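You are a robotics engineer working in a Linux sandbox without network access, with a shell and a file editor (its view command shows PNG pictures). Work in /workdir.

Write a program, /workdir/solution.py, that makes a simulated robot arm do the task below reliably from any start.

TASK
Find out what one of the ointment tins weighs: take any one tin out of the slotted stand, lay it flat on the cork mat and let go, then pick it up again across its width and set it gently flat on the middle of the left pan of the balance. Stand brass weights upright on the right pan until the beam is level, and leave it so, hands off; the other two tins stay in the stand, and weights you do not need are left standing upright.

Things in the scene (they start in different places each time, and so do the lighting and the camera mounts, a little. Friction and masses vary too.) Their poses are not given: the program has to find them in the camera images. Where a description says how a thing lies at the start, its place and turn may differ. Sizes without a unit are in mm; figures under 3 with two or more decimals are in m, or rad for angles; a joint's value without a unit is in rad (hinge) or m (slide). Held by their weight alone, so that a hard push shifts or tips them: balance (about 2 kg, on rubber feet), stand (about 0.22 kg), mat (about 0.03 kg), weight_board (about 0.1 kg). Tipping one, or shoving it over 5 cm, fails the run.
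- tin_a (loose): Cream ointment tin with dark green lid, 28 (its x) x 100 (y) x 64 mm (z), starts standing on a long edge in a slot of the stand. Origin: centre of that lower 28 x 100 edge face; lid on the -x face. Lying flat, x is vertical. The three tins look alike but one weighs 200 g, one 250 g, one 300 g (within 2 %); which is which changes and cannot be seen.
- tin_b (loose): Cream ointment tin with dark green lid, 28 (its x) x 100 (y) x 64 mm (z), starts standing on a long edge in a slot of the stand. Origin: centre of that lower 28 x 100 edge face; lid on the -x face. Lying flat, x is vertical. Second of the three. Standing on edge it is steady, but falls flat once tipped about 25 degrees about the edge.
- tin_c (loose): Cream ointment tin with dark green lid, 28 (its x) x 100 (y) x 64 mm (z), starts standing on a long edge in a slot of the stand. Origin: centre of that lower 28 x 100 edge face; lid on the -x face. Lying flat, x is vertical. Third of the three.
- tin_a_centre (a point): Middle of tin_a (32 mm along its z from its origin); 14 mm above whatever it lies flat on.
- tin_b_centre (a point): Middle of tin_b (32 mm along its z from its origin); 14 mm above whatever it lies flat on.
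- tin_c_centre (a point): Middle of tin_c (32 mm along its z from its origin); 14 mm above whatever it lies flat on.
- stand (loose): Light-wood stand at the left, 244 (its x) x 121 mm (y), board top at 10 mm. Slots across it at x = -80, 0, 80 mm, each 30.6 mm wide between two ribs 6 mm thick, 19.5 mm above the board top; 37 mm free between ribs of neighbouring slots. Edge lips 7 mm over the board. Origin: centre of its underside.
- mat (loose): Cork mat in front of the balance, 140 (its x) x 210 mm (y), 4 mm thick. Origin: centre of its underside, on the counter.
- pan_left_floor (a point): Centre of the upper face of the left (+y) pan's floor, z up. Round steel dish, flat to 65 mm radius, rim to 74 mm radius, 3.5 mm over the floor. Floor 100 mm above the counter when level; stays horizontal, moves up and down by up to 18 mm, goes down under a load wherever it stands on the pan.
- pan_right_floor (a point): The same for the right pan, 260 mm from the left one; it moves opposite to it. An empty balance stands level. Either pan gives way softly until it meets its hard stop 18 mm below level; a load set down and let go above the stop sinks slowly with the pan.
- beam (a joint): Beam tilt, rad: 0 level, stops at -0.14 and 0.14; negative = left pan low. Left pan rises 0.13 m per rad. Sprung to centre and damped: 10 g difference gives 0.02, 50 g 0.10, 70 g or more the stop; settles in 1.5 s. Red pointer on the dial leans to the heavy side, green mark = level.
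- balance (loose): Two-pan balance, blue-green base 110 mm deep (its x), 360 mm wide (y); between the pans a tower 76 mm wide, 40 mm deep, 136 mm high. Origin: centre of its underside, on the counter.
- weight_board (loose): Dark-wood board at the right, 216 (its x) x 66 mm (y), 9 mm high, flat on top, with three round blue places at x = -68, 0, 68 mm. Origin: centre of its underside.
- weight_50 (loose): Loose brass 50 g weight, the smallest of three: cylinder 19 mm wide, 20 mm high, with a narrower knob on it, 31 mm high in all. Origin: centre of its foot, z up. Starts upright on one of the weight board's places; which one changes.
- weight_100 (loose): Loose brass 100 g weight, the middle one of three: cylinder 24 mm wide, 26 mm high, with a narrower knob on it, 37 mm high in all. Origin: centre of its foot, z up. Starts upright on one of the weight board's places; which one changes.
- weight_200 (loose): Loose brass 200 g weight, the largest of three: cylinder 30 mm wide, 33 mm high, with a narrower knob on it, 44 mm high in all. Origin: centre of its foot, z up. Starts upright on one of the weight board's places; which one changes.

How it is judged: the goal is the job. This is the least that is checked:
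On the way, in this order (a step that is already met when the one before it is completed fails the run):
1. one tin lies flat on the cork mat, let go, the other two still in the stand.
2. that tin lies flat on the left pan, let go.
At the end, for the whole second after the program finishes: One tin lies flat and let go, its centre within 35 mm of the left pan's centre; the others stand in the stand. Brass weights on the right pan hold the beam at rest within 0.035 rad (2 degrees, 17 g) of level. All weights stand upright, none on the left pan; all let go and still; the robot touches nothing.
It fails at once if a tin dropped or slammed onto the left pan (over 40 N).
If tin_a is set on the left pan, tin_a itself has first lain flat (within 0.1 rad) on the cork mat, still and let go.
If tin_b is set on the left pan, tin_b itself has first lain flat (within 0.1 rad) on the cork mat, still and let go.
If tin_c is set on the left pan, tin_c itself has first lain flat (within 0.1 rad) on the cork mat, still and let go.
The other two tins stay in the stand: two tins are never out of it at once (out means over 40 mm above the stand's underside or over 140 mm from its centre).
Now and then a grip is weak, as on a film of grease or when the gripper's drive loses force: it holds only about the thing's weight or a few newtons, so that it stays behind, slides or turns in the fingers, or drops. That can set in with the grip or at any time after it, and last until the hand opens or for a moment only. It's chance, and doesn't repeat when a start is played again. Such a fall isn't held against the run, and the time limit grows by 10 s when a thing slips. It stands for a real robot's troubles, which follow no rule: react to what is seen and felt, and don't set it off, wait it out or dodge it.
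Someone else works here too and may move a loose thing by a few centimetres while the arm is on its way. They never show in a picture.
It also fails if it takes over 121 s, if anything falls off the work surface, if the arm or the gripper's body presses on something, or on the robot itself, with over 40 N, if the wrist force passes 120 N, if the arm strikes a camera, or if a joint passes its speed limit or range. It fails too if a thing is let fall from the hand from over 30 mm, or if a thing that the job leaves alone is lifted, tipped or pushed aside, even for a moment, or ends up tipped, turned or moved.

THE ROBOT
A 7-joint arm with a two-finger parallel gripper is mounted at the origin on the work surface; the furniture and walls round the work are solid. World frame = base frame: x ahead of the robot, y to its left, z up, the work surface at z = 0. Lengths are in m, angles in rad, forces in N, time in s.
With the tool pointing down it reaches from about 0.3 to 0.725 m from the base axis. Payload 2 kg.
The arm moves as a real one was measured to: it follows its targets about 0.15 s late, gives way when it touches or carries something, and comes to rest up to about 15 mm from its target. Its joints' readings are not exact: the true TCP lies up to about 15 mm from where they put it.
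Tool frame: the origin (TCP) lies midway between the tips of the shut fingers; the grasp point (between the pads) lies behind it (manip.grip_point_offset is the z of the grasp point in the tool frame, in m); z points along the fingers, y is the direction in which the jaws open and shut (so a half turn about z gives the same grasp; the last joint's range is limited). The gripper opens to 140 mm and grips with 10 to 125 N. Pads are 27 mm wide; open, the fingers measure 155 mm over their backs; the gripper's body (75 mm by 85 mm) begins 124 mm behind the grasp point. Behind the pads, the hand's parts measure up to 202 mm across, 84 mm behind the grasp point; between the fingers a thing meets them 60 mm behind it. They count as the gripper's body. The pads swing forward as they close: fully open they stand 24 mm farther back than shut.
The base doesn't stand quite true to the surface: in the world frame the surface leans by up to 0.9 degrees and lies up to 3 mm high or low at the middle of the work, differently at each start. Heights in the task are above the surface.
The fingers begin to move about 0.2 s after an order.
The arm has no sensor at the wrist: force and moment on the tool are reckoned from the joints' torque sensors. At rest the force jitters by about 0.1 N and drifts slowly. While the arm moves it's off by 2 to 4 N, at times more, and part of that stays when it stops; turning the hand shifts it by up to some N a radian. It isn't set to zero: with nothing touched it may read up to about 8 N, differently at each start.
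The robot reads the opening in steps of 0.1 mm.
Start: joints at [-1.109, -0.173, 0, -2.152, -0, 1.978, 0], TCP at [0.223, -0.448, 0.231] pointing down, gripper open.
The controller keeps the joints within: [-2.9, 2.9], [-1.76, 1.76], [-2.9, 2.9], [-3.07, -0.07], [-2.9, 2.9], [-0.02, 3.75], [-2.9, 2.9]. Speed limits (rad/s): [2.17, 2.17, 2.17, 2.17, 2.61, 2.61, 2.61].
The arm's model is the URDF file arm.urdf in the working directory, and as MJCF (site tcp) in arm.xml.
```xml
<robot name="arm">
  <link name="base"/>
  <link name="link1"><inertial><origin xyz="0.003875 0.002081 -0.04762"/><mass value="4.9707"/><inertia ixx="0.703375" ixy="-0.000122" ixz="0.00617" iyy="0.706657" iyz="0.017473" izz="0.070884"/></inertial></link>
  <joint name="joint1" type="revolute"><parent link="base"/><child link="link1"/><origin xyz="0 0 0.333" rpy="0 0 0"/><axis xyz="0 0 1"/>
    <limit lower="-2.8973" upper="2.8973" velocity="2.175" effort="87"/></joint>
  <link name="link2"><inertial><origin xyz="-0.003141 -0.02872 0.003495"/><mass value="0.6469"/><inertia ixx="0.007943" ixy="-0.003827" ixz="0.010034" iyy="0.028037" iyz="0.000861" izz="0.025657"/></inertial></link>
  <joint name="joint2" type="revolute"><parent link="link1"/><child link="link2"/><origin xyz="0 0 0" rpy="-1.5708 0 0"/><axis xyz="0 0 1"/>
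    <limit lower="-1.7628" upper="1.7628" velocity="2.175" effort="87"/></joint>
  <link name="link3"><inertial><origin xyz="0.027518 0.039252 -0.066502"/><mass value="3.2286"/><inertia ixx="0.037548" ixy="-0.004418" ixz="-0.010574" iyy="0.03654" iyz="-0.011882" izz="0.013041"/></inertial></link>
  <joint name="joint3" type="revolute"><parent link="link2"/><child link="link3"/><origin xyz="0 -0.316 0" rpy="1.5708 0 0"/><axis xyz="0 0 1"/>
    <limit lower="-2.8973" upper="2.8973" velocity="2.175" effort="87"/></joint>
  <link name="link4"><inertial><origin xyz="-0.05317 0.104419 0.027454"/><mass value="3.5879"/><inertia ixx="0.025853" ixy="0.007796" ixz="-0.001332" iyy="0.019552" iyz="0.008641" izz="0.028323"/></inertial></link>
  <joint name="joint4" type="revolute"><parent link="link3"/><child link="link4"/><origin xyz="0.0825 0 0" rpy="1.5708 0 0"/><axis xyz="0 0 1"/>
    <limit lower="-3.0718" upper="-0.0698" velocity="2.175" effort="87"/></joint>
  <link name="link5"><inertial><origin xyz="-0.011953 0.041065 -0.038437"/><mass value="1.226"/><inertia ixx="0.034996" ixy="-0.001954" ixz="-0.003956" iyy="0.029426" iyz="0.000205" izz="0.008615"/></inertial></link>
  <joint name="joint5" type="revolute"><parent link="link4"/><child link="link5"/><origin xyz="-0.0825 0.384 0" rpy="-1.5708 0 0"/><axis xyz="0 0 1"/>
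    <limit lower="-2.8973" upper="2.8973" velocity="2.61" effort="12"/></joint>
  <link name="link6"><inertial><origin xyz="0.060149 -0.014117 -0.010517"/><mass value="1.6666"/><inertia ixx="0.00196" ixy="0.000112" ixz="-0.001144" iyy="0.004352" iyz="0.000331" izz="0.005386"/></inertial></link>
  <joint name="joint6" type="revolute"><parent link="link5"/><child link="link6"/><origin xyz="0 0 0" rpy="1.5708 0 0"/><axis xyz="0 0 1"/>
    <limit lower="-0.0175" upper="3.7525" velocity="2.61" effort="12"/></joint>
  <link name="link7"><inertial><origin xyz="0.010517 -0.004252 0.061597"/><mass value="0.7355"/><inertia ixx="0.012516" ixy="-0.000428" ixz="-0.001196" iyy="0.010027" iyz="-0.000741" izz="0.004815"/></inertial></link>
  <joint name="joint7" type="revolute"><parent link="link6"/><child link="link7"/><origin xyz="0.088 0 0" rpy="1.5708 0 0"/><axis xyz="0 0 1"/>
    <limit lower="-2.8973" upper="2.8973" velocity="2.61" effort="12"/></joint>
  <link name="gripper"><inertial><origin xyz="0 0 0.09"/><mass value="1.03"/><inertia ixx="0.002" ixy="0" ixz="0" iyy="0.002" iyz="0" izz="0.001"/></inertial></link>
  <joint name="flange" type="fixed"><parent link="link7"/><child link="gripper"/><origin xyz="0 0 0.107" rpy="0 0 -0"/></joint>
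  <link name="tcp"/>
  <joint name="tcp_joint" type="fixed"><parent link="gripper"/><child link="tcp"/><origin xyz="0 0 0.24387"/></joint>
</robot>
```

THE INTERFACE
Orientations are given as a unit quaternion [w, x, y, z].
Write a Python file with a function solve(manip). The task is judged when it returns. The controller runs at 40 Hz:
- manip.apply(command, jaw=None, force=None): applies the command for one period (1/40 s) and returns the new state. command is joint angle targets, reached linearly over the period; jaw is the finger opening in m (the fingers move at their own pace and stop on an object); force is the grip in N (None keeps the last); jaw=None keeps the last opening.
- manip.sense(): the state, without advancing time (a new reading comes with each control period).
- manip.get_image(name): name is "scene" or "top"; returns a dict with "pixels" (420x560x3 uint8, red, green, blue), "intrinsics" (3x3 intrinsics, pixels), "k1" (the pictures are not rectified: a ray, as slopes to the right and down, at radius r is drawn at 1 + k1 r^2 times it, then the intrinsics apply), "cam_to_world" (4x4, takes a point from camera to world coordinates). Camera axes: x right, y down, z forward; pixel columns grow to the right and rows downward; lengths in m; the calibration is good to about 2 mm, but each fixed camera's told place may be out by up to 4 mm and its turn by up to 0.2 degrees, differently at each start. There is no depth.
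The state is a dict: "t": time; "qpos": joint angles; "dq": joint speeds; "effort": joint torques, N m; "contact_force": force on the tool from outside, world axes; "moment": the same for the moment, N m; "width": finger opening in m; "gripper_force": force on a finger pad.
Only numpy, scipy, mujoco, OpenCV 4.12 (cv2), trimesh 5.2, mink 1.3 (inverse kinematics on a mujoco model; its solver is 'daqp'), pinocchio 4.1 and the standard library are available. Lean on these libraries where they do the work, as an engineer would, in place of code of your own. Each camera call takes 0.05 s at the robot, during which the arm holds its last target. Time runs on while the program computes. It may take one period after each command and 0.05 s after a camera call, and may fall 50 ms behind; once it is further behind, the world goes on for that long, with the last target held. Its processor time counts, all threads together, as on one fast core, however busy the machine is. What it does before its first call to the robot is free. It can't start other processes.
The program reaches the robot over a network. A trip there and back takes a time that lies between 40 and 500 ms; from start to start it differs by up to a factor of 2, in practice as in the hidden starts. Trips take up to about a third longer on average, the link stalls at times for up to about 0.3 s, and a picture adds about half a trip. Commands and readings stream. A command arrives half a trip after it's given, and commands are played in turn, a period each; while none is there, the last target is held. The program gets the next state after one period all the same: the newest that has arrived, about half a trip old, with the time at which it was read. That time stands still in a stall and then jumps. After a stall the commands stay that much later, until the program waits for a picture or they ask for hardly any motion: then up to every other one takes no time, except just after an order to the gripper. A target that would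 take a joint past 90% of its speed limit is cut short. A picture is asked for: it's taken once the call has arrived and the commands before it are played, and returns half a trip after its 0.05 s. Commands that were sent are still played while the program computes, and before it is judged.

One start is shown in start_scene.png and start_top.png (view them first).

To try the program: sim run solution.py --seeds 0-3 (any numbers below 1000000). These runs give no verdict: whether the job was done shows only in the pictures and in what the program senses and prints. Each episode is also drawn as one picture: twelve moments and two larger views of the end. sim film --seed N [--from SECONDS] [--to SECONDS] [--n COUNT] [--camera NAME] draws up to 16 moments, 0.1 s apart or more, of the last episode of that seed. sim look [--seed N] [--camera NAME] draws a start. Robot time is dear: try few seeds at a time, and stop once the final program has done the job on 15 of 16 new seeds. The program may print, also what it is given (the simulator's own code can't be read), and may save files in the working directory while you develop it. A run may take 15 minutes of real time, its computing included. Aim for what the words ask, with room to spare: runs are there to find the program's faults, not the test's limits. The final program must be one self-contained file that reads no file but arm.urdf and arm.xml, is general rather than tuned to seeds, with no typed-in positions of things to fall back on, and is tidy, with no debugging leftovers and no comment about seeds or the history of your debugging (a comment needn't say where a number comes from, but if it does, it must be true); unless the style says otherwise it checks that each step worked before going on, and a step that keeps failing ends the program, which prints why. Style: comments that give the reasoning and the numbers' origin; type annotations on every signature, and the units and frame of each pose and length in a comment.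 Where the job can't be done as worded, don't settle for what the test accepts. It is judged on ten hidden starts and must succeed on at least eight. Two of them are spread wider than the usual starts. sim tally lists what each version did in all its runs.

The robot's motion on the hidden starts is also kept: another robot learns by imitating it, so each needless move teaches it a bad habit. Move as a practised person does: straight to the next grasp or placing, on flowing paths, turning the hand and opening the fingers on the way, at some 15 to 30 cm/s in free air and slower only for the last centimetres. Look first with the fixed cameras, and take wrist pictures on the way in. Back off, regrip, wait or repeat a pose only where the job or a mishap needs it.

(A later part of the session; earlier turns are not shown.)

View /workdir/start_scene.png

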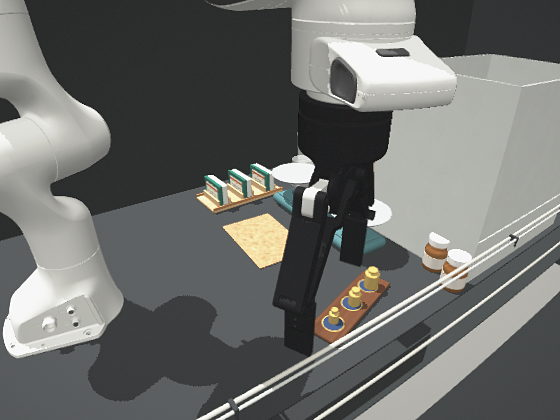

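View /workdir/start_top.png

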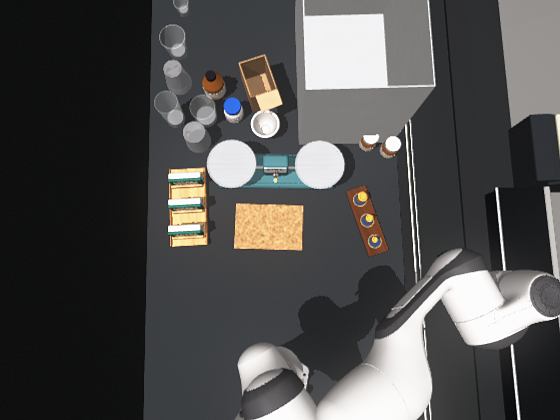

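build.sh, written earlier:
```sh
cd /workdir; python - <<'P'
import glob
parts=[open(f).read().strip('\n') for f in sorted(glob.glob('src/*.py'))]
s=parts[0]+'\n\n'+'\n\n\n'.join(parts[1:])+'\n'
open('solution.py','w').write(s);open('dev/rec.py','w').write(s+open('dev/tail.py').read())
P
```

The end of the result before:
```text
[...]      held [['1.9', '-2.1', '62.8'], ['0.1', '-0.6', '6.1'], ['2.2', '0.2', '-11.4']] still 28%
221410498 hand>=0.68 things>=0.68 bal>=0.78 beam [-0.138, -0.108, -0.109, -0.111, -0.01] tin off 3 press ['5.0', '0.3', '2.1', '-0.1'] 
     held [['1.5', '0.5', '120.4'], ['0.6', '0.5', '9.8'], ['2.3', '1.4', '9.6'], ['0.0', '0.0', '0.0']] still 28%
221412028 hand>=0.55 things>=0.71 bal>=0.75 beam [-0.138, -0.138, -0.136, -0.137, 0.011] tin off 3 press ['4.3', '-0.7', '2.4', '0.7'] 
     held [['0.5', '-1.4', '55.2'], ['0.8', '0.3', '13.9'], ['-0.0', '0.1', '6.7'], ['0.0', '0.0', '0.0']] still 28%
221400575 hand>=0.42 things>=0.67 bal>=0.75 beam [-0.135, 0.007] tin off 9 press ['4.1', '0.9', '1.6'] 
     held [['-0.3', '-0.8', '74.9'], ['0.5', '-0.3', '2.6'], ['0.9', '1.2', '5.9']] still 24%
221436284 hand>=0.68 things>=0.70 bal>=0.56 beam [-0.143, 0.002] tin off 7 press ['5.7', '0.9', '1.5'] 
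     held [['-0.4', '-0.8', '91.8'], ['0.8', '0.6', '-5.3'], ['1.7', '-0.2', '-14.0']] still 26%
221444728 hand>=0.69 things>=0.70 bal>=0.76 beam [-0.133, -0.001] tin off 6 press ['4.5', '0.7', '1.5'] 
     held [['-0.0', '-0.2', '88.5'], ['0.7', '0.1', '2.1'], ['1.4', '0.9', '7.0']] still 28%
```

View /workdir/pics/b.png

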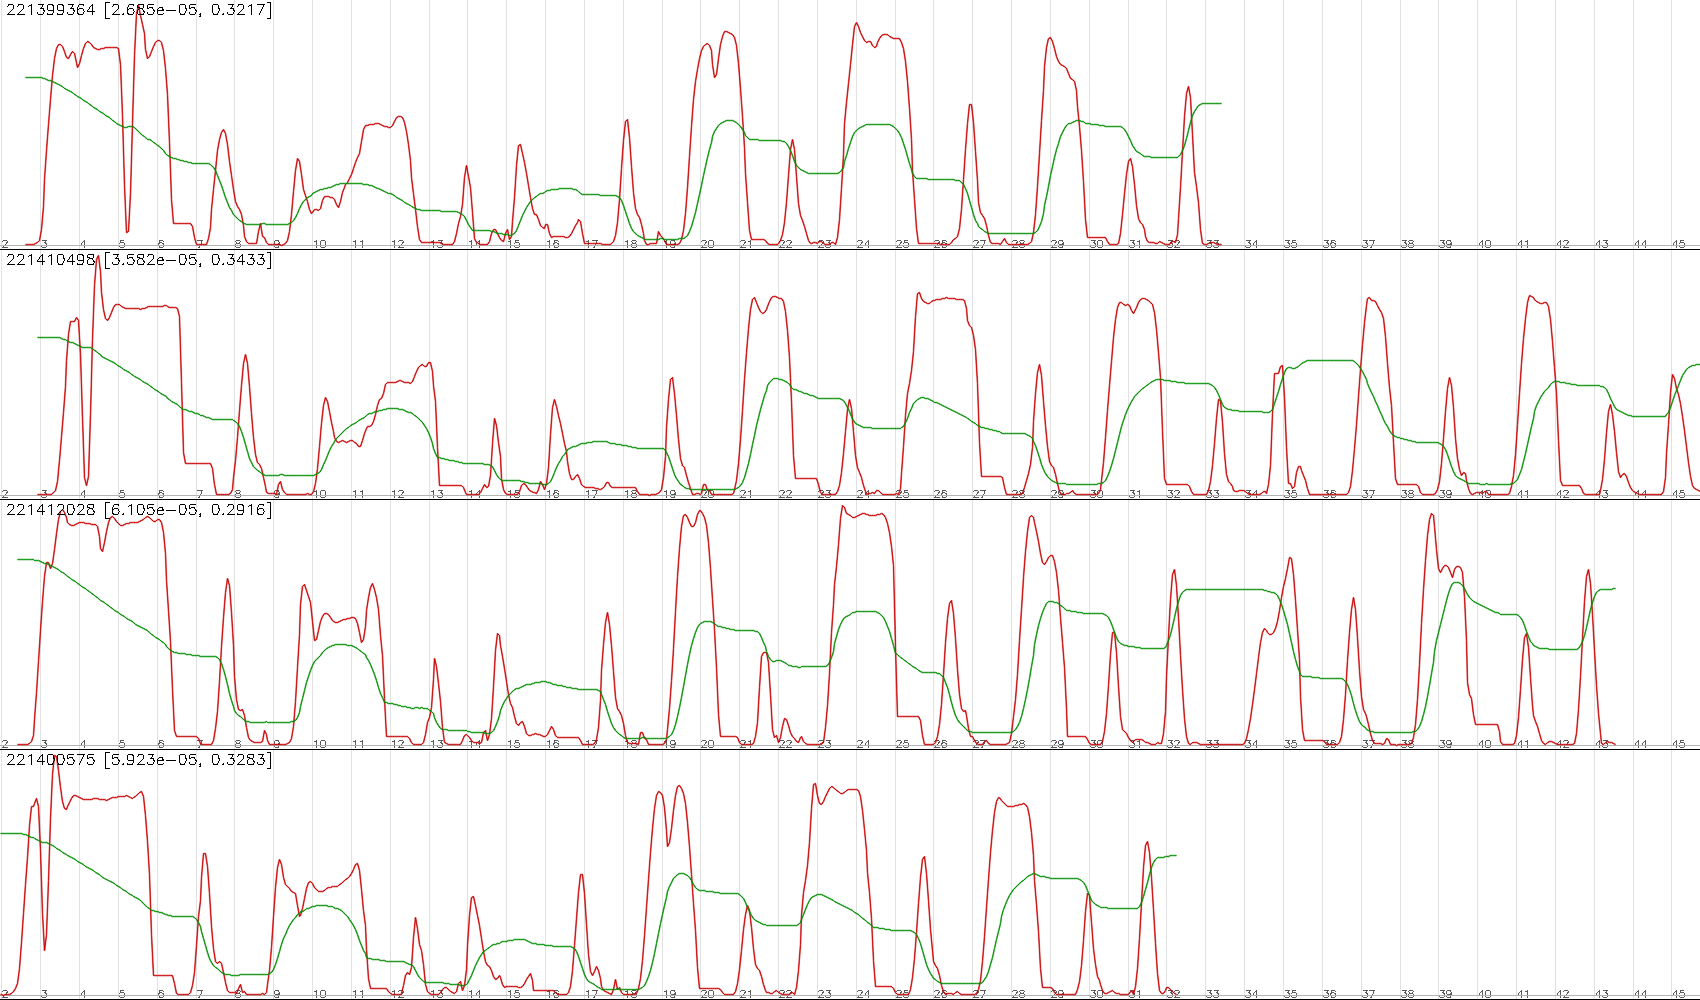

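```bash
cd /workdir; cat > dev/t7.py <<'E'
exec(open('/workdir/dev/lib.py').read())
T=[]
for r in '221399364 221410498 221412028 221400575 221436284 221444728'.split():
    run=load(r);log,pics,ev=run;sc,v=restore(run,3);e=[e for e in ev if e['f']=='track_held'][0];d=np.array(eval(e['txt'][e['txt'].index('['):]))/1e3
    g=nudged(e['r'],-d);tool=sc.arm.tool(pics[3]['st']['qpos']);c=sc.arm.calibration;o=[]
    for a in (-.3,-.15,0,.1,.2,.3,.45):
        f=fit([v],lambda x:(c,TIN.at(tool@nudged(g,np.array([x[0],0,x[1],0,a,0])))),np.zeros(2),np.eye(2)*.003**2,sc.screens());o.append((a,round(f.score,2),(f.values*1e3).round(1).tolist()))
    print(r,o)
    T.append(around(sc,v,(tool@g)[:3,3],26,12,shapes=[TIN.at(tool@g)]))
save('a',np.vstack([np.hstack(T[:3]),np.hstack(T[3:])]))
E
python dev/t7.py
```

View /workdir/pics/a.png

```text
221399364 [(-0.3, 0.71, [0.7, 0.1]), (-0.15, 0.84, [1.8, -0.6]), (0, 0.86, [1.7, -1.9]), (0.1, 0.88, [2.2, -2.0]), (0.2, 0.83, [2.4, -2.4]), (0.3, 0.77, [2.4, -3.2]), (0.45, 0.6, [2.5, -3.2])]
221410498 [(-0.3, 0.64, [0.2, 2.7]), (-0.15, 0.77, [1.0, 1.9]), (0, 0.78, [1.1, 0.9]), (0.1, 0.85, [1.4, 0.3]), (0.2, 0.85, [1.7, 0.5]), (0.3, 0.79, [1.7, -0.4]), (0.45, 0.63, [1.6, -0.4])]
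221412028 [(-0.3, 0.71, [-0.5, 0.4]), (-0.15, 0.83, [-0.1, -0.4]), (0, 0.85, [0.3, -1.5]), (0.1, 0.87, [0.8, -1.4]), (0.2, 0.83, [1.1, -1.9]), (0.3, 0.75, [0.8, -3.2]), (0.45, 0.57, [1.1, -2.5])]
221400575 [(-0.3, 0.72, [-1.5, 1.5]), (-0.15, 0.87, [-0.7, 0.7]), (0, 0.88, [-0.6, -0.4]), (0.1, 0.9, [-0.1, -0.4]), (0.2, 0.85, [0.1, -1.3]), (0.3, 0.77, [-0.4, -2.7]), (0.45, 0.55, [-0.0, -1.9])]
221436284 [(-0.3, 0.63, [-1.0, 1.1]), (-0.15, 0.78, [-0.7, 0.6]), (0, 0.84, [-0.8, -0.1]), (0.1, 0.84, [-0.4, -0.9]), (0.2, 0.88, [0.2, -1.3]), (0.3, 0.85, [0.6, -1.6]), (0.45, 0.71, [-0.1, -3.2])]
221444728 [(-0.3, 0.69, [-1.4, 2.0]), (-0.15, 0.85, [-0.4, 1.4]), (0, 0.88, [-0.4, 0.3]), (0.1, 0.92, [0.1, 0.0]), (0.2, 0.89, [0.5, -0.6]), (0.3, 0.8, [-0.0, -2.0]), (0.45, 0.58, [0.3, -1.8])]
```

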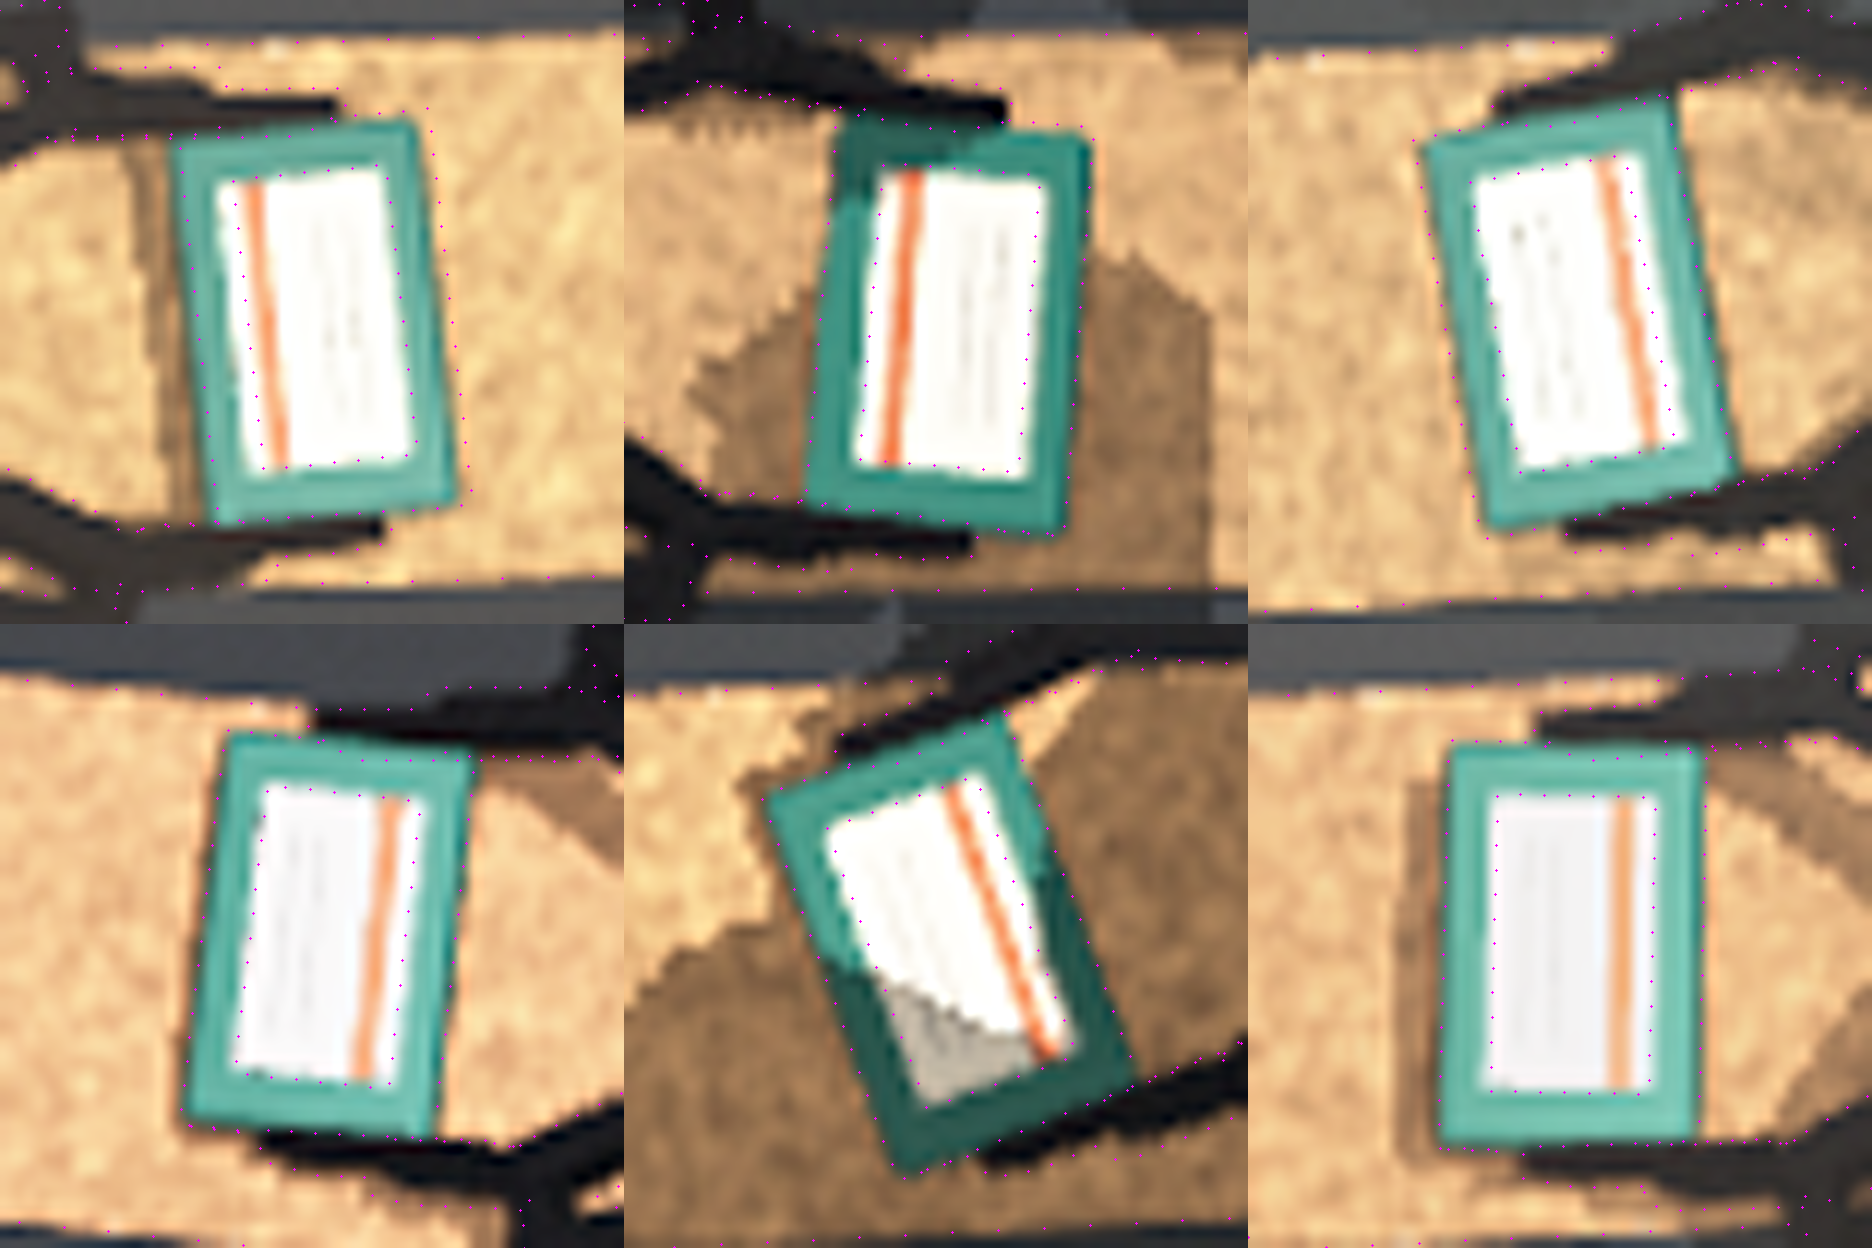

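```bash
cd /workdir; PYTHONPATH=dev python - <<'E'
from ed import ed
ed('50_scene.py',"def attempt(drop: float, angle: float, search: int)","def attempt(drop: float, angle: float, search: int, play: float)",
"np.diag([0.003, 0.003, 0.1]) ** 2","np.diag([0.003, 0.003, play]) ** 2",
"        score, values = attempt(0, 0, 0)\n","        # One picture hardly shows a small turn, and a firm grip allows none.\n        score, values = attempt(0, 0, 0, 0.01)\n",
"""[(drop, 0) for drop in (0.008, 0.016, 0.024)] if name in WEIGHTS
                    else [(0, angle * DEG) for angle in range(-90, 91, 15)])
            best = max((attempt(*way, 0 if name in WEIGHTS else 8) for way in ways),
                       key=lambda item: item[0])""","""[(drop, 0, 0, 0.01) for drop in (0.008, 0.016, 0.024)] if name in WEIGHTS
                    else [(0, angle * DEG, 8, 0.1) for angle in range(-90, 91, 15)])
            best = max((attempt(*way) for way in ways), key=lambda item: item[0])""",
("SEEN = 0.4","IN_VIEW ="),'''# Fit scores. A right fit scores about 0.55 to 0.95; a wrong one seldom over 0.5.
FAINTLY_SEEN = 0.3  # enough for what is sure to be there
SEEN = 0.4  # enough for a thing where it was expected
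CLEARLY_SEEN = 0.55  # enough to believe that it is elsewhere
WELL_SEEN = 0.7  # no need to look for a better fit
''',"if result.score < SEEN or change @ np.linalg.solve(self.covariance, change) > 30:","if result.score < FAINTLY_SEEN or change @ np.linalg.solve(self.covariance, change) > 30:",
"result.score < 0.3:","result.score < FAINTLY_SEEN:","result.score < 0.25:","result.score < FAINTLY_SEEN:")
ed('60_planner.py',("    def plan_way","        first, last = start"),'''    def plan_way(self, goal: Array, opening: float, held: Shape | None, rise: Array,
                 sink: Array) -> Array:
        """Aims to goal (m, rad; table frame): straight off by the change of aim rise, over
        the best arch, and straight in from goal + sink. The fingers go to opening (m) on
        the way; held is in the tool frame."""
        start, room = self.arm.aim(), self.room_gauge()
        early, late = (body_points(width, held) for width in (self.arm.state["width"], opening))
''',"room(first), room(last)","room(early, first), room(late, last)",
"""            for aim, berth in zip(probes, np.minimum(wanted, WIDE_ROOM)):
                gap = room(aim)""","""            for aim, mark, berth in zip(probes, marks, np.minimum(wanted, WIDE_ROOM)):
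                gap = room(early if mark < min(0.08, covered[-1] / 2) else late, aim)""")
ed('10_geometry.py',"from functools import partial\n","")
ed('70_job.py',"""        points = body_points(arm.state["width"] if opening is None else opening, self.held)
""","""        width = arm.state["width"] if opening is None else opening
""","plan_way(goal, points,","plan_way(goal, width, self.held,",
"        arm.await_opening(option.opening - 0.004)\n","        arm.order_fingers(option.opening)\n        arm.await_opening(option.opening - 0.004)\n",
"        mass = self.mass = min(TIN_MASSES, key=lambda grams: abs(self.tilt_for(grams) - tilt))\n","        mass = self.mass = min(TIN_MASSES, key=lambda grams: self.misfit(grams, tilt))\n",
"    def tilt_for(self, tin_mass: int)","""    def misfit(self, tin_mass: int, tilt: float) -> float:
        \"\"\"How far (rad) a tilt of the beam is from any that a tin of that mass (g), give or
        take 2 %, would cause.\"\"\"
        least, most = sorted(self.tilt_for(tin_mass * share) for share in (0.98, 1.02))
        return max(least - tilt, tilt - most, 0.0)

    def tilt_for(self, tin_mass: float)""",
("        self.busy_with = \"balance\"","    # ---- moves"),'''        if "balance" not in self.review(views):
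            self.busy_with = "balance"
            raise Mishap("it is not to be seen")
        for name in (self.tin, *WEIGHTS):
            self.check(views, name)
        return scene.beam - self.beam_error

    def review(self, views: Sequence[View]) -> list[str]:
        """Finds the furniture again, as someone may have moved it; names what was seen."""
        return [name for name in FURNITURE if self.scene.track(views, name)]

    def check(self, views: Sequence[View], name: str) -> None:
        """Finds a tin or weight again near its last place, unless it is hidden."""
        if not self.scene.track(views, name) and not self.scene.is_hidden(views, name):
            self.busy_with = name
            raise Mishap("it is not where it was expected")

    def note_beam_error(self) -> None:
        """A beam that is sure to be at its stop shows the error of the last reading."""
        error = self.scene.beam + BEAM_STOP
        if self.tilt_for(min(TIN_MASSES)) == -BEAM_STOP and abs(error) < 0.02:
            self.beam_error = error

''',
("        self.review(views, None)\n        if not scene.track(views, name) and","        option = self.grasp_of(name, CLOSE"),'''        self.review(views)
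        for other in dict.fromkeys((self.last_placed or name, name)):
            self.check(views, other)
''',"self.review(views, None)","self.review(views)",
"        self.review(views, support)\n",'''        owner = "balance" if support in PANS else support
        if owner not in self.review(views) and not scene.is_hidden(views, support):
            raise Mishap(f"the {support} is not to be seen")
        if support == "right pan":
            self.note_beam_error()
''',"        self.rise = 0.015 * UP\n","        self.rise, self.last_placed = 0.015 * UP, name\n",
"        self.busy_with = self.tin\n","        self.busy_with = self.tin  # the thing that a mishap would be about\n        self.last_placed: str | None = None\n")
E
sh dev/build.sh; awk 'length>100{print FILENAME": "FNR}' solution.py; wc solution.py; cat src/60_planner.py src/70_job.py | head -330
```

```bash
cd /workdir; cat src/70_job.py | tail -n +62
```

```text
 1785 12136 95105 solution.py
# ======================================================================================
# Planning: grasps, places and the ways between them
# ======================================================================================

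# Clearances (m). From afar a wide berth is wanted, as someone may move things meanwhile;
# after the last look a small one will do. The least is about the calibrated hand's error.
WIDE_ROOM, FAIR_ROOM, CLOSE_ROOM, LEAST_ROOM = 0.030, 0.018, 0.010, 0.003
ROOM_COST = 6.0  # m of detour that a metre of lacking clearance is worth
FINGER_ROOM, RELEASE_ROOM = 0.015, 0.010  # m between each pad and the thing, coming and going
TIP_ROOM = 0.007  # m between the fingertips and what the thing stands on
PAD_HALF = 0.0135  # m
# To turn a thing by a quarter, the hand takes it leaning 30 degrees one way and puts it
# down leaning 60 degrees the other way. At the greatest tilt its body clears the table by 4 cm.
TURN_TILT, GREATEST_TILT = 30 * DEG, 66 * DEG
EASY_RADIUS = 0.47  # m from the base axis, where the elbow has room even with a leaning hand
YAW_COST = 0.03  # m of detour that a radian of turning the hand is worth


@dataclass
class Option:
    """A grasp or a place to choose from."""
    cost: float  # m of detour that its drawbacks are worth
    aim: Array  # m, rad; table frame
    opening: float  # m between the pads on coming and going
    width: float  # m across the thing
    slant: Array  # the way in and out: change of aim for each metre of height


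def heading(yaw: float) -> Array:
    """Level unit vector at a yaw (rad)."""
    return np.array([np.cos(yaw), np.sin(yaw), 0.0])


def bearing(vector: Array) -> float:
    """Yaw (rad) of a vector."""
    return float(np.arctan2(vector[1], vector[0]))


def is_at_rest_right(name: str, frame: Array) -> bool:
    """Whether a weight at this pose (table frame) stands upright, or a tin lies flat."""
    return bool((frame[2, 2] if name in WEIGHTS else abs(frame[2, 0])) > np.cos(0.1))


def grasps(cost: float, tips: Array, yaw: float, tilt: float, width: float,
           along_fingers: bool) -> list[Option]:
    """Grasps that close to width (m) with the fingertips at a point (m, table frame): one
    opened well, and one barely, for tight places. Of the equal yaws (rad) they take the one
    that keeps the last joint nearest its middle. They come in along the fingers, or plumb."""
    yaw = bearing(tips) + (yaw - bearing(tips) + np.pi) % (2 * np.pi) - np.pi
    aim = np.append(tips, (yaw, tilt))
    fingers = np.append(tool_pose(aim)[:3, 2], (0, 0))
    slant = fingers / fingers[2] if along_fingers else UP
    return [Option(cost + extra, aim + setback(width) * fingers, width + 2 * gap, width, slant)
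            for extra, gap in ((0.0, FINGER_ROOM), (0.12, FINGER_ROOM / 2))]


def plain_grasps(cost: float, foot: Array, yaws: Iterable[float], width: float) -> list[Option]:
    """Grasps from above of a thing that rests on the point foot (m, table frame). Leaning
    the hand gets it under a pan's rim; the tips are then held a little higher."""
    options = []
    for yaw, tilt in itertools.product(yaws, np.array([0, -15, 15, -30, 30, -45, 45]) * DEG):
        dip = (PAD_HALF - 0.005) * abs(np.sin(tilt))
        tips = foot + (TIP_ROOM + dip) * Z + 0.004 * np.tan(tilt) * heading(yaw)
        options += grasps(cost + 0.4 * abs(tilt), tips, yaw, tilt, width, True)
    return options


def tin_grasps(frame: Array) -> list[Option]:
    """Grasps of a tin at a pose (m, table frame)."""
    centre, up = frame[:3, 3], np.abs(frame[2, :3]).argmax()

    def yaws(axis: int) -> list[float]:
        return [bearing(frame[:3, axis]) + side * np.pi / 2 for side in (-1, 1)]

    if up == 0:  # flat: across its width, or by its ends if it fell where that is blocked
        foot = centre - TIN_HALF[0] * Z
        return (plain_grasps(0.0, foot, yaws(2), 2 * TIN_HALF[2])
                + plain_grasps(0.5, foot, yaws(1), 2 * TIN_HALF[1]))
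    # Standing: by its two narrow upright faces, so that no finger gets under it when it is
    # turned. The pads cover its centre and stop 4 mm short of the face that comes down.
    across, options = 3 - up, []
    for yaw, side, tilt in itertools.product(yaws(across), (-1, 1), (TURN_TILT, 45 * DEG)):
        forward = side * heading(yaw)
        tips = centre - 0.005 * Z + (TIN_HALF[0] - 0.004 - PAD_HALF * np.cos(tilt)) * forward
        lid_down = forward @ frame[:3, 0] < 0
        options += grasps(0.05 * lid_down + 0.2 * (tilt - TURN_TILT), tips, yaw, side * tilt,
                          2 * TIN_HALF[across], False)
    return options


def weight_grasps(name: str, frame: Array) -> list[Option]:
    """Grasps of a weight at a pose (m, table frame)."""
    foot, axis, diameter = frame[:3, 3], frame[:3, 2], WEIGHTS[name][1] * MM
    if axis[2] > 0.7:
        return plain_grasps(0.0, foot, np.arange(24) * 15 * DEG, diameter)
    # Fallen over: the fingers point towards its foot, which a quarter turn brings down.
    # Where that is blocked, it is first carried off as it lies.
    under = foot + WEIGHTS[name][2] * MM / 2 * axis - (diameter / 2 + 0.003) * Z
    options = plain_grasps(0.5, under, (bearing(axis), bearing(-axis)), diameter)
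    for side, tilt in itertools.product((-1, 1), (TURN_TILT, 24 * DEG, 45 * DEG)):
        tips = foot + PAD_HALF * np.cos(tilt) * axis
        tips[2] += max(-0.003, PAD_HALF * np.sin(tilt) + 0.003 - diameter / 2)
        options += grasps(0.2 * abs(tilt - TURN_TILT), tips, bearing(-side * axis), side * tilt,
                          diameter, True)
    return options


def squared(grip: Array, name: str) -> Array:
    """A thing's pose in the tool frame (m) once the pads have centred and aligned it."""
    rotation = grip[:3, :3]
    if name in WEIGHTS:
        now, wanted = rotation[:, 2], rotation[:, 2] * (1, 0, 1)
    else:
        now = rotation[:, np.abs(rotation[1]).argmax()]
        wanted = np.sign(now[1]) * Y
    return pose(grip[:3, 3] * (1, 0, 1),
                Rotation.align_vectors(wanted, now)[0].as_matrix() @ rotation)


def righting_tilt(name: str, grip: Array) -> float:
    """The hand's tilt (rad) at which a thing held at grip (tool frame) is upright or flat."""
    ups = [grip[:3, 2]] if name in WEIGHTS else [grip[:3, 0], -grip[:3, 0]]
    return min((float(np.arctan2(up[0], -up[2])) for up in ups), key=abs)


def arch(start: Array, first: Array, second: Array, goal: Array) -> Array:
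    """Aims (m, rad; table frame) from start to goal that round the corners first and second."""
    run = (second - first) * min(0.5, 0.15 / (np.linalg.norm((second - first)[:3]) + 1e-6))
    share = np.linspace(0, 1, 30)[:, None]

    def corner(a: Array, b: Array, c: Array) -> Array:
        return (1 - share) ** 2 * a + 2 * share * (1 - share) * b + share ** 2 * c

    way = np.vstack([corner(start, first, first + run), np.linspace(first + run, second - run, 30),
                     corner(second - run, second, goal)])
    # A long straight way would pass so near the base that the elbow folds: bow it outwards.
    chord = goal[:2] - start[:2]
    done = np.clip((way[:, :2] - start[:2]) @ chord / (chord @ chord + 1e-9), 0, 1)
    middle = (start[:2] + goal[:2]) / 2
    radii = [np.linalg.norm(point[:2]) for point in (start, goal, middle)]
    bow = max(0.0, min(EASY_RADIUS, (radii[0] + radii[1]) / 2) - radii[2])
    way[:, :2] += (4 * done * (1 - done))[:, None] * bow * middle / radii[2]
    return way


def body_points(opening: float, held: Shape | None) -> Array:
    """Points (m, tool frame) all over the hand at an opening (m), and over what it holds.
    They lie closer together than the thinnest obstacle, a pan, is thick."""
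    hand = hand_shape(opening)
    return (hand if held is None else join(hand, held)).skin(0.012)


class Planner:
    """Chooses aims and paths that keep the hand clear of everything in the scene."""

    def __init__(self, arm: Arm, scene: Scene) -> None:
        self.arm, self.scene = arm, scene

    def room_gauge(self, *left_out: str | None) -> Callable[[Array, Array], float]:
        """A function that gives the clearance (m) of points (m, tool frame) at an aim."""
        things = self.scene.solids("mat", "board", *left_out, shapes=BODIES)  # those are floor

        def room(points: Array, aim: Array) -> float:
            placed = carry(tool_pose(aim), points)
            low = placed[placed[:, 2] < 0.19]  # no loose thing comes near that height
            return min(FIXTURES.distance(placed).min(), things.distance(low).min(initial=1.0))

        return room

    def choose(self, options: Sequence[Option], held: Shape | None, wanted: float,
               *left_out: str | None) -> Option | None:
        """The reachable option of least cost, counting the hand's turn and any lack of the
        wanted clearance (m) from the things not left out. held is in the tool frame."""
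        room, yaw = self.room_gauge(*left_out), self.arm.aim()[3]
        points = {opening: body_points(opening, held)
                  for opening in {option.opening for option in options}}
        heights = (0.0, 0.025, 0.05, 0.08)  # m along the way in
        queue = [(option.cost + YAW_COST * abs(option.aim[3] - yaw), index, 0, wanted)
                 for index, option in enumerate(options)]
        heapq.heapify(queue)
        while queue:  # each further test is only made on whatever is best so far
            cost, index, tested, gap = heapq.heappop(queue)
            option = options[index]
            if tested < len(heights):
                aim = raised(option.aim, heights[tested], option.slant)
                now = min(gap, room(points[option.opening], aim))
                if now > LEAST_ROOM:
                    heapq.heappush(queue, (cost + ROOM_COST * (gap - now), index, tested + 1, now))
            elif self.arm.can_reach(option.aim):
                return replace(option, cost=cost)
        return None

    def plan_grasp(self, name: str, wanted: float) -> Option | None:
        """The best grasp of a tin or weight where it is now, for a wanted clearance (m)."""
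        frame, support = self.scene.poses[name], self.scene.support_of(name)
        options = weight_grasps(name, frame) if name in WEIGHTS else tin_grasps(frame)
        return self.choose(options, None, wanted, name, None if support == "balance" else support)

    def spots(self, support: str, yaw: float) -> list[tuple[float, Array]]:
        """Cost (m) and place (m, support's frame) of each spot for setting down on a
        support with the hand at a yaw (rad)."""
        if support == "left pan":
            return [(0.0, np.zeros(3))]
        if support == "board":
            return [(0.0, x * X) for x in PLACES]
        if support == "mat":
            return [(0.5 * np.hypot(x, y), np.array([x, y, 0]))
                    for x in (0, -0.008) for y in (0, -0.02, 0.02, -0.04, 0.04)]
        # Two weights stand in a row across the jaw line, so that the hand need not turn for
        # the second. The first takes the harder, farther spot. A ring of spots is in reserve.
        row = 0.026 * heading(yaw - bearing(self.scene.poses[support][:3, 0]))
        row *= np.sign(row[0] + 1e-9)
        is_first = not self.scene.riders(support)
        return [(0.0, row - 0.01 * X), (0.08 * is_first, -row - 0.01 * X),
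                *((0.1, 0.04 * heading(k * 30 * DEG)) for k in range(12))]

    def plan_place(self, name: str, grip: Array, tilt: float, support: str,
                   wanted: float) -> Option | None:
        """The best aim of that tilt (rad) at which a thing held at grip (m, tool frame)
        just meets a support, for a wanted clearance (m)."""
        held, width, now = BODIES[name].at(grip), self.arm.state["width"], self.arm.aim()
        depth = lowest(join(held, hand_shape(width)).at(tool_pose(np.r_[0, 0, 0, 0, tilt])))
        top = shifted(self.scene.poses[support], SUPPORTS[support][2] * Z)
        here, options = (tool_pose(now) @ grip)[:2, 3], []
        for yaw in now[3] + np.arange(-10, 11) * 15 * DEG:
            frame = tool_pose(np.r_[0, 0, 0, yaw, tilt]) @ grip
            corners = carry(frame, BOX_POINTS * (TIN_HALF + 0.004))
            for cost, spot in self.spots(support, yaw):
                place = carry(top, spot)
                offset = place - (frame[0, 3], frame[1, 3], depth)
                if support != "mat" or name in WEIGHTS or self.scene.covers(
                        "mat", corners + offset):
                    # Once the hand is over a spot, changing to another is a real detour.
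                    detour = np.linalg.norm(place[:2] - here) * (2 if wanted <= CLOSE_ROOM else 0.2)
                    options.append(Option(cost + detour, np.append(offset, (yaw, tilt)),
                                          width + 2 * RELEASE_ROOM, width, UP))
        return self.choose(options, held, wanted, support)

    def plan_way(self, goal: Array, opening: float, held: Shape | None, rise: Array,
                 sink: Array) -> Array:
        """Aims to goal (m, rad; table frame): straight off by the change of aim rise, over
        the best arch, and straight in from goal + sink. The fingers go to opening (m) on
        the way; held is in the tool frame."""
        start, room = self.arm.aim(), self.room_gauge()
        early, late = (body_points(width, held) for width in (self.arm.state["width"], opening))
        first, last = start + rise, goal + sink
        slants = [step / step[2] if step[2] else UP for step in (rise, sink)]
        at_first, at_last = room(early, first), room(late, last)
        least = min(LEAST_ROOM, at_first - MM, at_last - MM)
        # What is under a pan's rim must first step aside, away from that pan.
        away = min((first[:2] - self.scene.poses[pan][:2, 3] for pan in PANS), key=np.linalg.norm)
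        aside = np.r_[away / np.linalg.norm(away), 0.25, 0, 0]
        best_cost, best_way = np.inf, None
        for step, extra in itertools.product((0, 0.025, 0.06), np.arange(0, 0.25, 0.025)):
            cost = extra + 4 * step
            if cost >= best_cost:
                continue
            level, free = min(first[2], last[2]) + extra, first + step * aside
            way = np.vstack([first, arch(
                free, raised(free, max(0.04 * (rise[2] > 0), level - free[2]), slants[0]),
                raised(last, max(0.015, level - last[2]), slants[1]), last)])
            covered = np.r_[0, np.cumsum(np.linalg.norm(np.diff(way, axis=0) * AIM_SCALE, axis=1))]
            marks = np.arange(0.005, max(covered[-1], 0.01), 0.02)
            probes = np.array([np.interp(marks, covered, column) for column in way.T]).T
            # The berth that is wanted widens from what there is at the two ends.
            wanted = np.minimum(at_first + 0.1 * marks, at_last + 0.1 * (covered[-1] - marks))
            lack = 0.0
            for aim, mark, berth in zip(probes, marks, np.minimum(wanted, WIDE_ROOM)):
                gap = room(early if mark < min(0.08, covered[-1] / 2) else late, aim)
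                lack = max(lack, berth - gap)
                if gap < least or cost + ROOM_COST * lack >= best_cost:
                    break
            else:
                best_cost, best_way = cost + ROOM_COST * lack, way
        if best_way is None:
            raise Failure("there is no clear way for the hand")
        return np.vstack([start, best_way, goal])
# ======================================================================================
# The job
# ======================================================================================

GRIP_FORCE = {"tin": 50.0, "weight": 30.0}  # N; over ten times what they weigh
WIDTH_TOLERANCE = 0.0024  # m; under half the least step between the weights' diameters
PAD_GIVE = 0.04 * MM  # m a newton by which the opening reads less than the thing gripped
HOVER = 0.035  # m above a thing or a place at which the last look is taken
# A pan gives way by 18 mm, so a load is let go this far (m) into that soft stroke; on a
# hard support the arm's own give takes up the smaller press.
PAN_PRESS, HARD_PRESS = 0.009, 0.001
BEAM_SETTLING = 1.5  # s
LEVEL = 0.025  # rad; the task allows 0.035, and the masses' 2 % make up to 0.012
TRIES = 5  # mishaps with one thing before giving up
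# Where the hand waits while both cameras search: radius and height (m), bearing (rad).
LOOKOUT_RADIUS, LOOKOUT_HEIGHT, LOOKOUT_BEARING = 0.34, 0.30, 52 * DEG


class Job:
    """Weighs one tin. Each move is chosen from what the cameras last showed, and the look
    before each grasp and each placing also checks the move before it."""

    def __init__(self, manip: Any) -> None:
        self.arm = Arm(manip)
        top, side = View("top", manip.get_image("top")), View("scene", manip.get_image("scene"))
        self.scene = Scene(self.arm, top)
        self.scene.survey(top, side)
        self.planner = Planner(self.arm, self.scene)
        self.tin = self.choose_tin()
        self.has_lain = False  # whether the tin was seen lying flat and free on the mat
        self.mass = TIN_MASSES[-1]  # g; the heaviest until the beam says otherwise
        self.beam_error = 0.0  # rad that the cameras read too much
        self.busy_with = self.tin  # the thing that a mishap would be about
        self.last_placed: str | None = None
        self.held: Shape | None = None  # what the hand holds, tool frame
        self.grip = np.eye(4)  # pose of that thing, m, tool frame
        self.rise = 0 * UP  # change of aim (m) with which the next move must set off
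        self.let_go_at = 0.0  # s

    def choose_tin(self) -> str:
        """The tin that is easiest to take; of equally easy ones the nearer."""
        options = {name: self.planner.plan_grasp(name, FAIR_ROOM) for name in TINS}
        costs = {name: option.cost + 0.2 * option.aim[0]
                 for name, option in options.items() if option is not None}
        if not costs:
            raise Failure("no tin can be reached")
        return min(costs, key=costs.get)

    # ---- the plan

    def run(self) -> int:
        """Does the job and gives the tin's mass (g)."""
        mishaps: Counter[str] = Counter()
```

```text
                mishaps[name] += 1
                if mishaps[name] >= TRIES:
                    raise Failure(f"{TRIES} tries with the {name} failed") from mishap
                self.find_again(name)
        raise Failure("the beam does not come level")

    def next_step(self) -> int | None:
        """Makes the one move that is due; gives the tin's mass (g) once none is."""
        scene, heaviest = self.scene, max(WEIGHTS, key=lambda name: WEIGHTS[name][0])
        if not self.tin_is_on_pan():
            self.move_tin()
            return None
        if scene.support_of(heaviest) != "right pan":  # no tin is lighter than this weight
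            self.move_weight(heaviest, "right pan")
            return None
        tilt = self.watch_beam()
        mass = self.mass = min(TIN_MASSES, key=lambda grams: self.misfit(grams, tilt))
        wanted = [heaviest] + [name for name, (grams, _, _) in WEIGHTS.items()
                               if grams == mass - WEIGHTS[heaviest][0]]
        for name in sorted(WEIGHTS, key=lambda name: name in wanted):  # take off, then add
            support = scene.support_of(name)
            misplaced = support != "right pan" if name in wanted else support in PANS
            if misplaced or not is_at_rest_right(name, scene.poses[name]):
                self.move_weight(name, "right pan" if name in wanted else "board")
                return None
        return mass if self.tin_is_on_pan() and abs(tilt) < LEVEL else None

    def misfit(self, tin_mass: int, tilt: float) -> float:
        """How far (rad) a tilt of the beam is from any that a tin of that mass (g), give or
        take 2 %, would cause."""
        least, most = sorted(self.tilt_for(tin_mass * share) for share in (0.98, 1.02))
        return max(least - tilt, tilt - most, 0.0)

    def tilt_for(self, tin_mass: float) -> float:
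        """The beam's tilt (rad) under what is on the pans now, for a tin of that mass (g)."""
        excess = sum(-side * (WEIGHTS[name][0] if name in WEIGHTS else tin_mass)
                     for pan, side in PANS.items() for name in self.scene.riders(pan))
        return float(np.clip(excess * BEAM_PER_GRAM, -BEAM_STOP, BEAM_STOP))

    def tin_is_on_pan(self) -> bool:
        """Whether the tin lies flat near the left pan's middle (the task allows 35 mm)."""
        frame = self.scene.poses[self.tin]
        return (self.has_lain and is_at_rest_right(self.tin, frame)
                and flat_distance(frame, self.scene.poses["left pan"]) < 0.025)

    def move_tin(self) -> None:
        """Takes the tin to the mat; to the left pan once it has lain there, gripped across."""
        frame = self.pick(self.tin)
        is_flat = is_at_rest_right(self.tin, frame)
        self.has_lain |= is_flat and self.scene.covers("mat", carry(frame, BOX_POINTS * TIN_HALF))
        is_across = self.arm.state["width"] < TIN_HALF[1] + TIN_HALF[2]
        self.place(self.tin, "left pan" if self.has_lain and is_flat and is_across else "mat")

    def move_weight(self, name: str, support: str) -> None:
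        """Stands a weight on a support."""
        self.pick(name)
        self.place(name, support)

    def watch_beam(self) -> float:
        """Lifts the hand clear, checks that all is as it was left, and gives the beam's
        tilt (rad)."""
        arm, scene = self.arm, self.scene
        if self.rise.any():
            self.go(raised(arm.aim(), 0.075), arm.opening, straight=True)
        arm.hold(self.let_go_at + BEAM_SETTLING - arm.state["t"])
        views = arm.look("scene")
        scene.place_robot()
        if "balance" not in self.review(views):
            self.busy_with = "balance"
            raise Mishap("it is not to be seen")
        for name in (self.tin, *WEIGHTS):
            self.check(views, name)
        return scene.beam - self.beam_error

    def review(self, views: Sequence[View]) -> list[str]:
        """Finds the furniture again, as someone may have moved it; names what was seen."""
        return [name for name in FURNITURE if self.scene.track(views, name)]

    def check(self, views: Sequence[View], name: str) -> None:
        """Finds a tin or weight again near its last place, unless it is hidden."""
        if not self.scene.track(views, name) and not self.scene.is_hidden(views, name):
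            self.busy_with = name
            raise Mishap("it is not where it was expected")

    def note_beam_error(self) -> None:
        """A beam that is sure to be at its stop shows the error of the last reading."""
        error = self.scene.beam + BEAM_STOP
        if self.tilt_for(min(TIN_MASSES)) == -BEAM_STOP and abs(error) < 0.02:
            self.beam_error = error

    # ---- moves

    def go(self, goal: Array, opening: float | None = None, sink: Array = 0 * UP,
           straight: bool = False) -> None:
        """Moves to goal (m, rad; table frame), straight and gently from goal + sink on,
        sending the fingers to opening (m) once they are clear of what they leave."""
        arm = self.arm
        width = arm.state["width"] if opening is None else opening
        way = (np.array([arm.aim(), goal]) if straight
               else self.planner.plan_way(goal, width, self.held, self.rise, sink))
        is_leaving, self.rise = self.rise.any(), 0 * UP
        arm.follow(timed(way, is_leaving, sink.any()), opening, 0.05 * is_leaving)

    def grasp_of(self, name: str, wanted: float) -> Option:
        """The best grasp of a thing for a wanted clearance (m)."""
        option = self.planner.plan_grasp(name, wanted)
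        if option is None:
            raise Failure(f"the hand cannot get at the {name}")
        return option

    def pick(self, name: str) -> Array:
        """Grips a thing, and gives the pose (m, table frame) in which it was found."""
        arm, scene = self.arm, self.scene
        self.busy_with = name
        option = self.grasp_of(name, FAIR_ROOM)
        # The last look is from just above it, as someone may have moved it meanwhile.
        height = highest(BODIES[name].at(scene.poses[name]))
        self.go(raised(option.aim, height + HOVER - option.aim[2], option.slant), option.opening)
        views = arm.look("scene")
        scene.sight_hand(views)
        self.review(views)
        for other in dict.fromkeys((self.last_placed or name, name)):
            self.check(views, other)
        option = self.grasp_of(name, CLOSE_ROOM)
        arm.order_fingers(option.opening)
        arm.await_opening(option.opening - 0.004)
        self.go(option.aim, option.opening, (height - option.aim[2] + 0.004) * option.slant)
        width = self.close_fingers(option, GRIP_FORCE["weight" if name in WEIGHTS else "tin"])
        # Out of a slot the tin must clear the 19.5 mm ribs; a pan follows its load up.
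        self.rise = option.slant * (0.025 if scene.support_of(name) in ("stand", *PANS) else 0.008)
        if abs(width - option.width) > WIDTH_TOLERANCE:
            self.open_fingers(width, option.opening)
            self.correct_weight_names(name, width)
            raise Mishap(f"the fingers closed to {width / MM:.0f} mm")
        frame = scene.poses[name]
        self.grip = squared(np.linalg.inv(arm.tool(arm.state["qpos"])) @ frame, name)
        arm.least_width = 0.4 * width  # a weight that slides down is still held by its knob
        arm.load = 9.81e-3 * (WEIGHTS[name][0] if name in WEIGHTS else np.mean(TIN_MASSES))
        return frame

    def close_fingers(self, option: Option, force: float) -> float:
        """Grips with force (N) and gives the width (m) of what is between the pads. A grip
        that feels slack is opened and taken again, twice at most."""
        arm = self.arm
        for tries_left in (2, 1, 0):
            arm.order_fingers(0.0, force)
            width = arm.await_grip(option.opening)
            felt = arm.state["gripper_force"]
            if felt > 0.3 * force or width < 0.5 * option.width or not tries_left:
                break
            self.open_fingers(width, option.opening)
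            arm.await_opening(option.opening - 0.002)
        return width + PAD_GIVE * felt

    def correct_weight_names(self, name: str, width: float) -> None:
        """Swaps two weights' names if the one gripped has the other's diameter (m)."""
        poses = self.scene.poses
        for other, (_, diameter, _) in WEIGHTS.items():
            if name in WEIGHTS and abs(width - diameter * MM) < 0.001:
                poses[name], poses[other] = poses[other], poses[name]

    def place(self, name: str, support: str) -> None:
        """Sets the held thing down on a support and lets go."""
        arm, scene = self.arm, self.scene
        origin, width = scene.poses.pop(name), arm.state["width"]
        try:
            for tries_left in (2, 1, 0):
                try:
                    self.set_down(name, support)
                    break
                except Mishap as mishap:
                    if arm.has_lost_grip():
                        self.guess_landing(name, origin)
                        raise
                    if not tries_left:
                        raise Failure(f"the {name} cannot be set down: {mishap}") from mishap
                    self.rise = 0.02 * UP
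        finally:
            self.held, arm.load, arm.least_width = None, 0.0, 0.0
        self.open_fingers(arm.state["width"], width + 2 * RELEASE_ROOM)
        self.rise, self.last_placed = 0.015 * UP, name
        scene.put_down(name, arm.tool(arm.joints) @ self.grip)
        scene.put_balance(scene.poses["balance"], self.tilt_for(self.mass))

    def guess_landing(self, name: str, origin: Array) -> None:
        """Notes the likeliest place of a thing that has slipped out: where it was taken
        from (m, table frame) if the hand had hardly left, else below the hand."""
        frame = self.arm.tool(self.arm.state["qpos"]) @ self.grip
        if flat_distance(frame, origin) < 0.08:
            self.scene.poses[name] = origin
        else:
            self.scene.put_down(name, frame)

    def place_for(self, name: str, support: str, wanted: float) -> tuple[Array, str]:
        """Aim (m, rad; table frame) and support for setting the held thing down, for a
        wanted clearance (m)."""
        tilt = righting_tilt(name, self.grip)
        if name in WEIGHTS and abs(tilt) > GREATEST_TILT + 20 * DEG:
            # It has turned too far in the fingers to stand: lay it down, to be taken anew.
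            tilt, support = tilt - np.sign(tilt) * 90 * DEG, "mat"
        tilt = float(np.clip(tilt, -GREATEST_TILT, GREATEST_TILT))
        # If a leaning hand finds no room, the thing goes to the mat for a plainer grasp.
        for choice in [support] + ["mat"] * (abs(tilt) > 10 * DEG):
            option = self.planner.plan_place(name, self.grip, tilt, choice, wanted)
            if option is not None:
                return option.aim, choice
        raise Failure(f"there is no room to set the {name} down")

    def set_down(self, name: str, support: str) -> None:
        """Brings the held thing onto a support."""
        arm, scene = self.arm, self.scene
        self.held = BODIES[name].at(self.grip)
        aim, support = self.place_for(name, support, WIDE_ROOM if support == "mat" else FAIR_ROOM)
        self.go(raised(aim, HOVER))
        # A hand that leans far hides its load from the side; an upright one, from above.
        views = arm.look("top" if abs(aim[4]) > 45 * DEG else "scene")
        if arm.has_lost_grip():
            raise Mishap("it slipped out of the fingers")
        scene.sight_hand(views, self.held)
        self.grip = scene.track_held(views, name, self.grip)
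        self.held = BODIES[name].at(self.grip)
        scene.robot = join(scene.robot, self.held.at(arm.tool(arm.state["qpos"])))
        owner = "balance" if support in PANS else support
        if owner not in self.review(views) and not scene.is_hidden(views, support):
            raise Mishap(f"the {support} is not to be seen")
        if support == "right pan":
            self.note_beam_error()
        aim, support = self.place_for(name, support, CLOSE_ROOM)
        press = HARD_PRESS
        if support in PANS:
            stroke = scene.top(support) - (PAN_LEVEL - PAN_ARM * BEAM_STOP)
            press = float(np.clip(stroke, HARD_PRESS, PAN_PRESS))
        self.go(raised(aim, -press), sink=(press + 0.012) * UP)

    def open_fingers(self, width: float, opening: float) -> None:
        """Opens from width to opening (m) and waits until the pads are well clear."""
        self.arm.order_fingers(min(opening, 0.14))
        self.arm.await_opening(width + 0.006)
        self.let_go_at = self.arm.state["t"]

    def find_again(self, name: str) -> None:
        """Finds a thing after a mishap: first from here, then with the arm out of the way."""
        arm, scene = self.arm, self.scene
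        if name not in FURNITURE:
            below = highest(BODIES[name].at(scene.poses[name])) + 0.025 - arm.aim()[2]
            if below > 0.005:  # the fingers would hide it, or even press on it
                self.go(raised(arm.aim(), below, self.rise / self.rise[2] if self.rise[2] else UP),
                        straight=True)
            views = arm.look("scene")
            scene.place_robot()
            self.review(views)
            if scene.track(views, name, 0.03, CLEARLY_SEEN):
                return
        # The lookout on the right is nearer to the weights; the one on the left hides nothing.
        for side in (-1 if name in WEIGHTS else 1, 1, -1):
            yaw = side * LOOKOUT_BEARING
            lookout = np.r_[LOOKOUT_RADIUS * heading(yaw) + LOOKOUT_HEIGHT * Z, yaw / 2, 0]
            if np.linalg.norm(lookout - arm.aim()) > 0.05:
                self.go(lookout, 0.07)
            views = arm.look("top", "scene")
            scene.place_robot()
            self.review(views)
            lost = [other for other in (self.tin, *WEIGHTS) if other == name
                    or not (scene.track(views, other) or scene.is_hidden(views, other))]
            lost = [other for other in lost if not scene.find_anywhere(*views, other)]
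            if not lost:
                return
            name = lost[0]
        raise Failure(f"the {name} is nowhere to be seen")


def solve(manip: Any) -> None:
    """Weighs a tin and leaves the balance level, or prints why that could not be done."""
    cv2.setNumThreads(1)
    try:
        print(f"The tin weighs {Job(manip).run()} g.")
    except (Failure, Mishap) as reason:
        print(f"Stopped: {reason}.")
```

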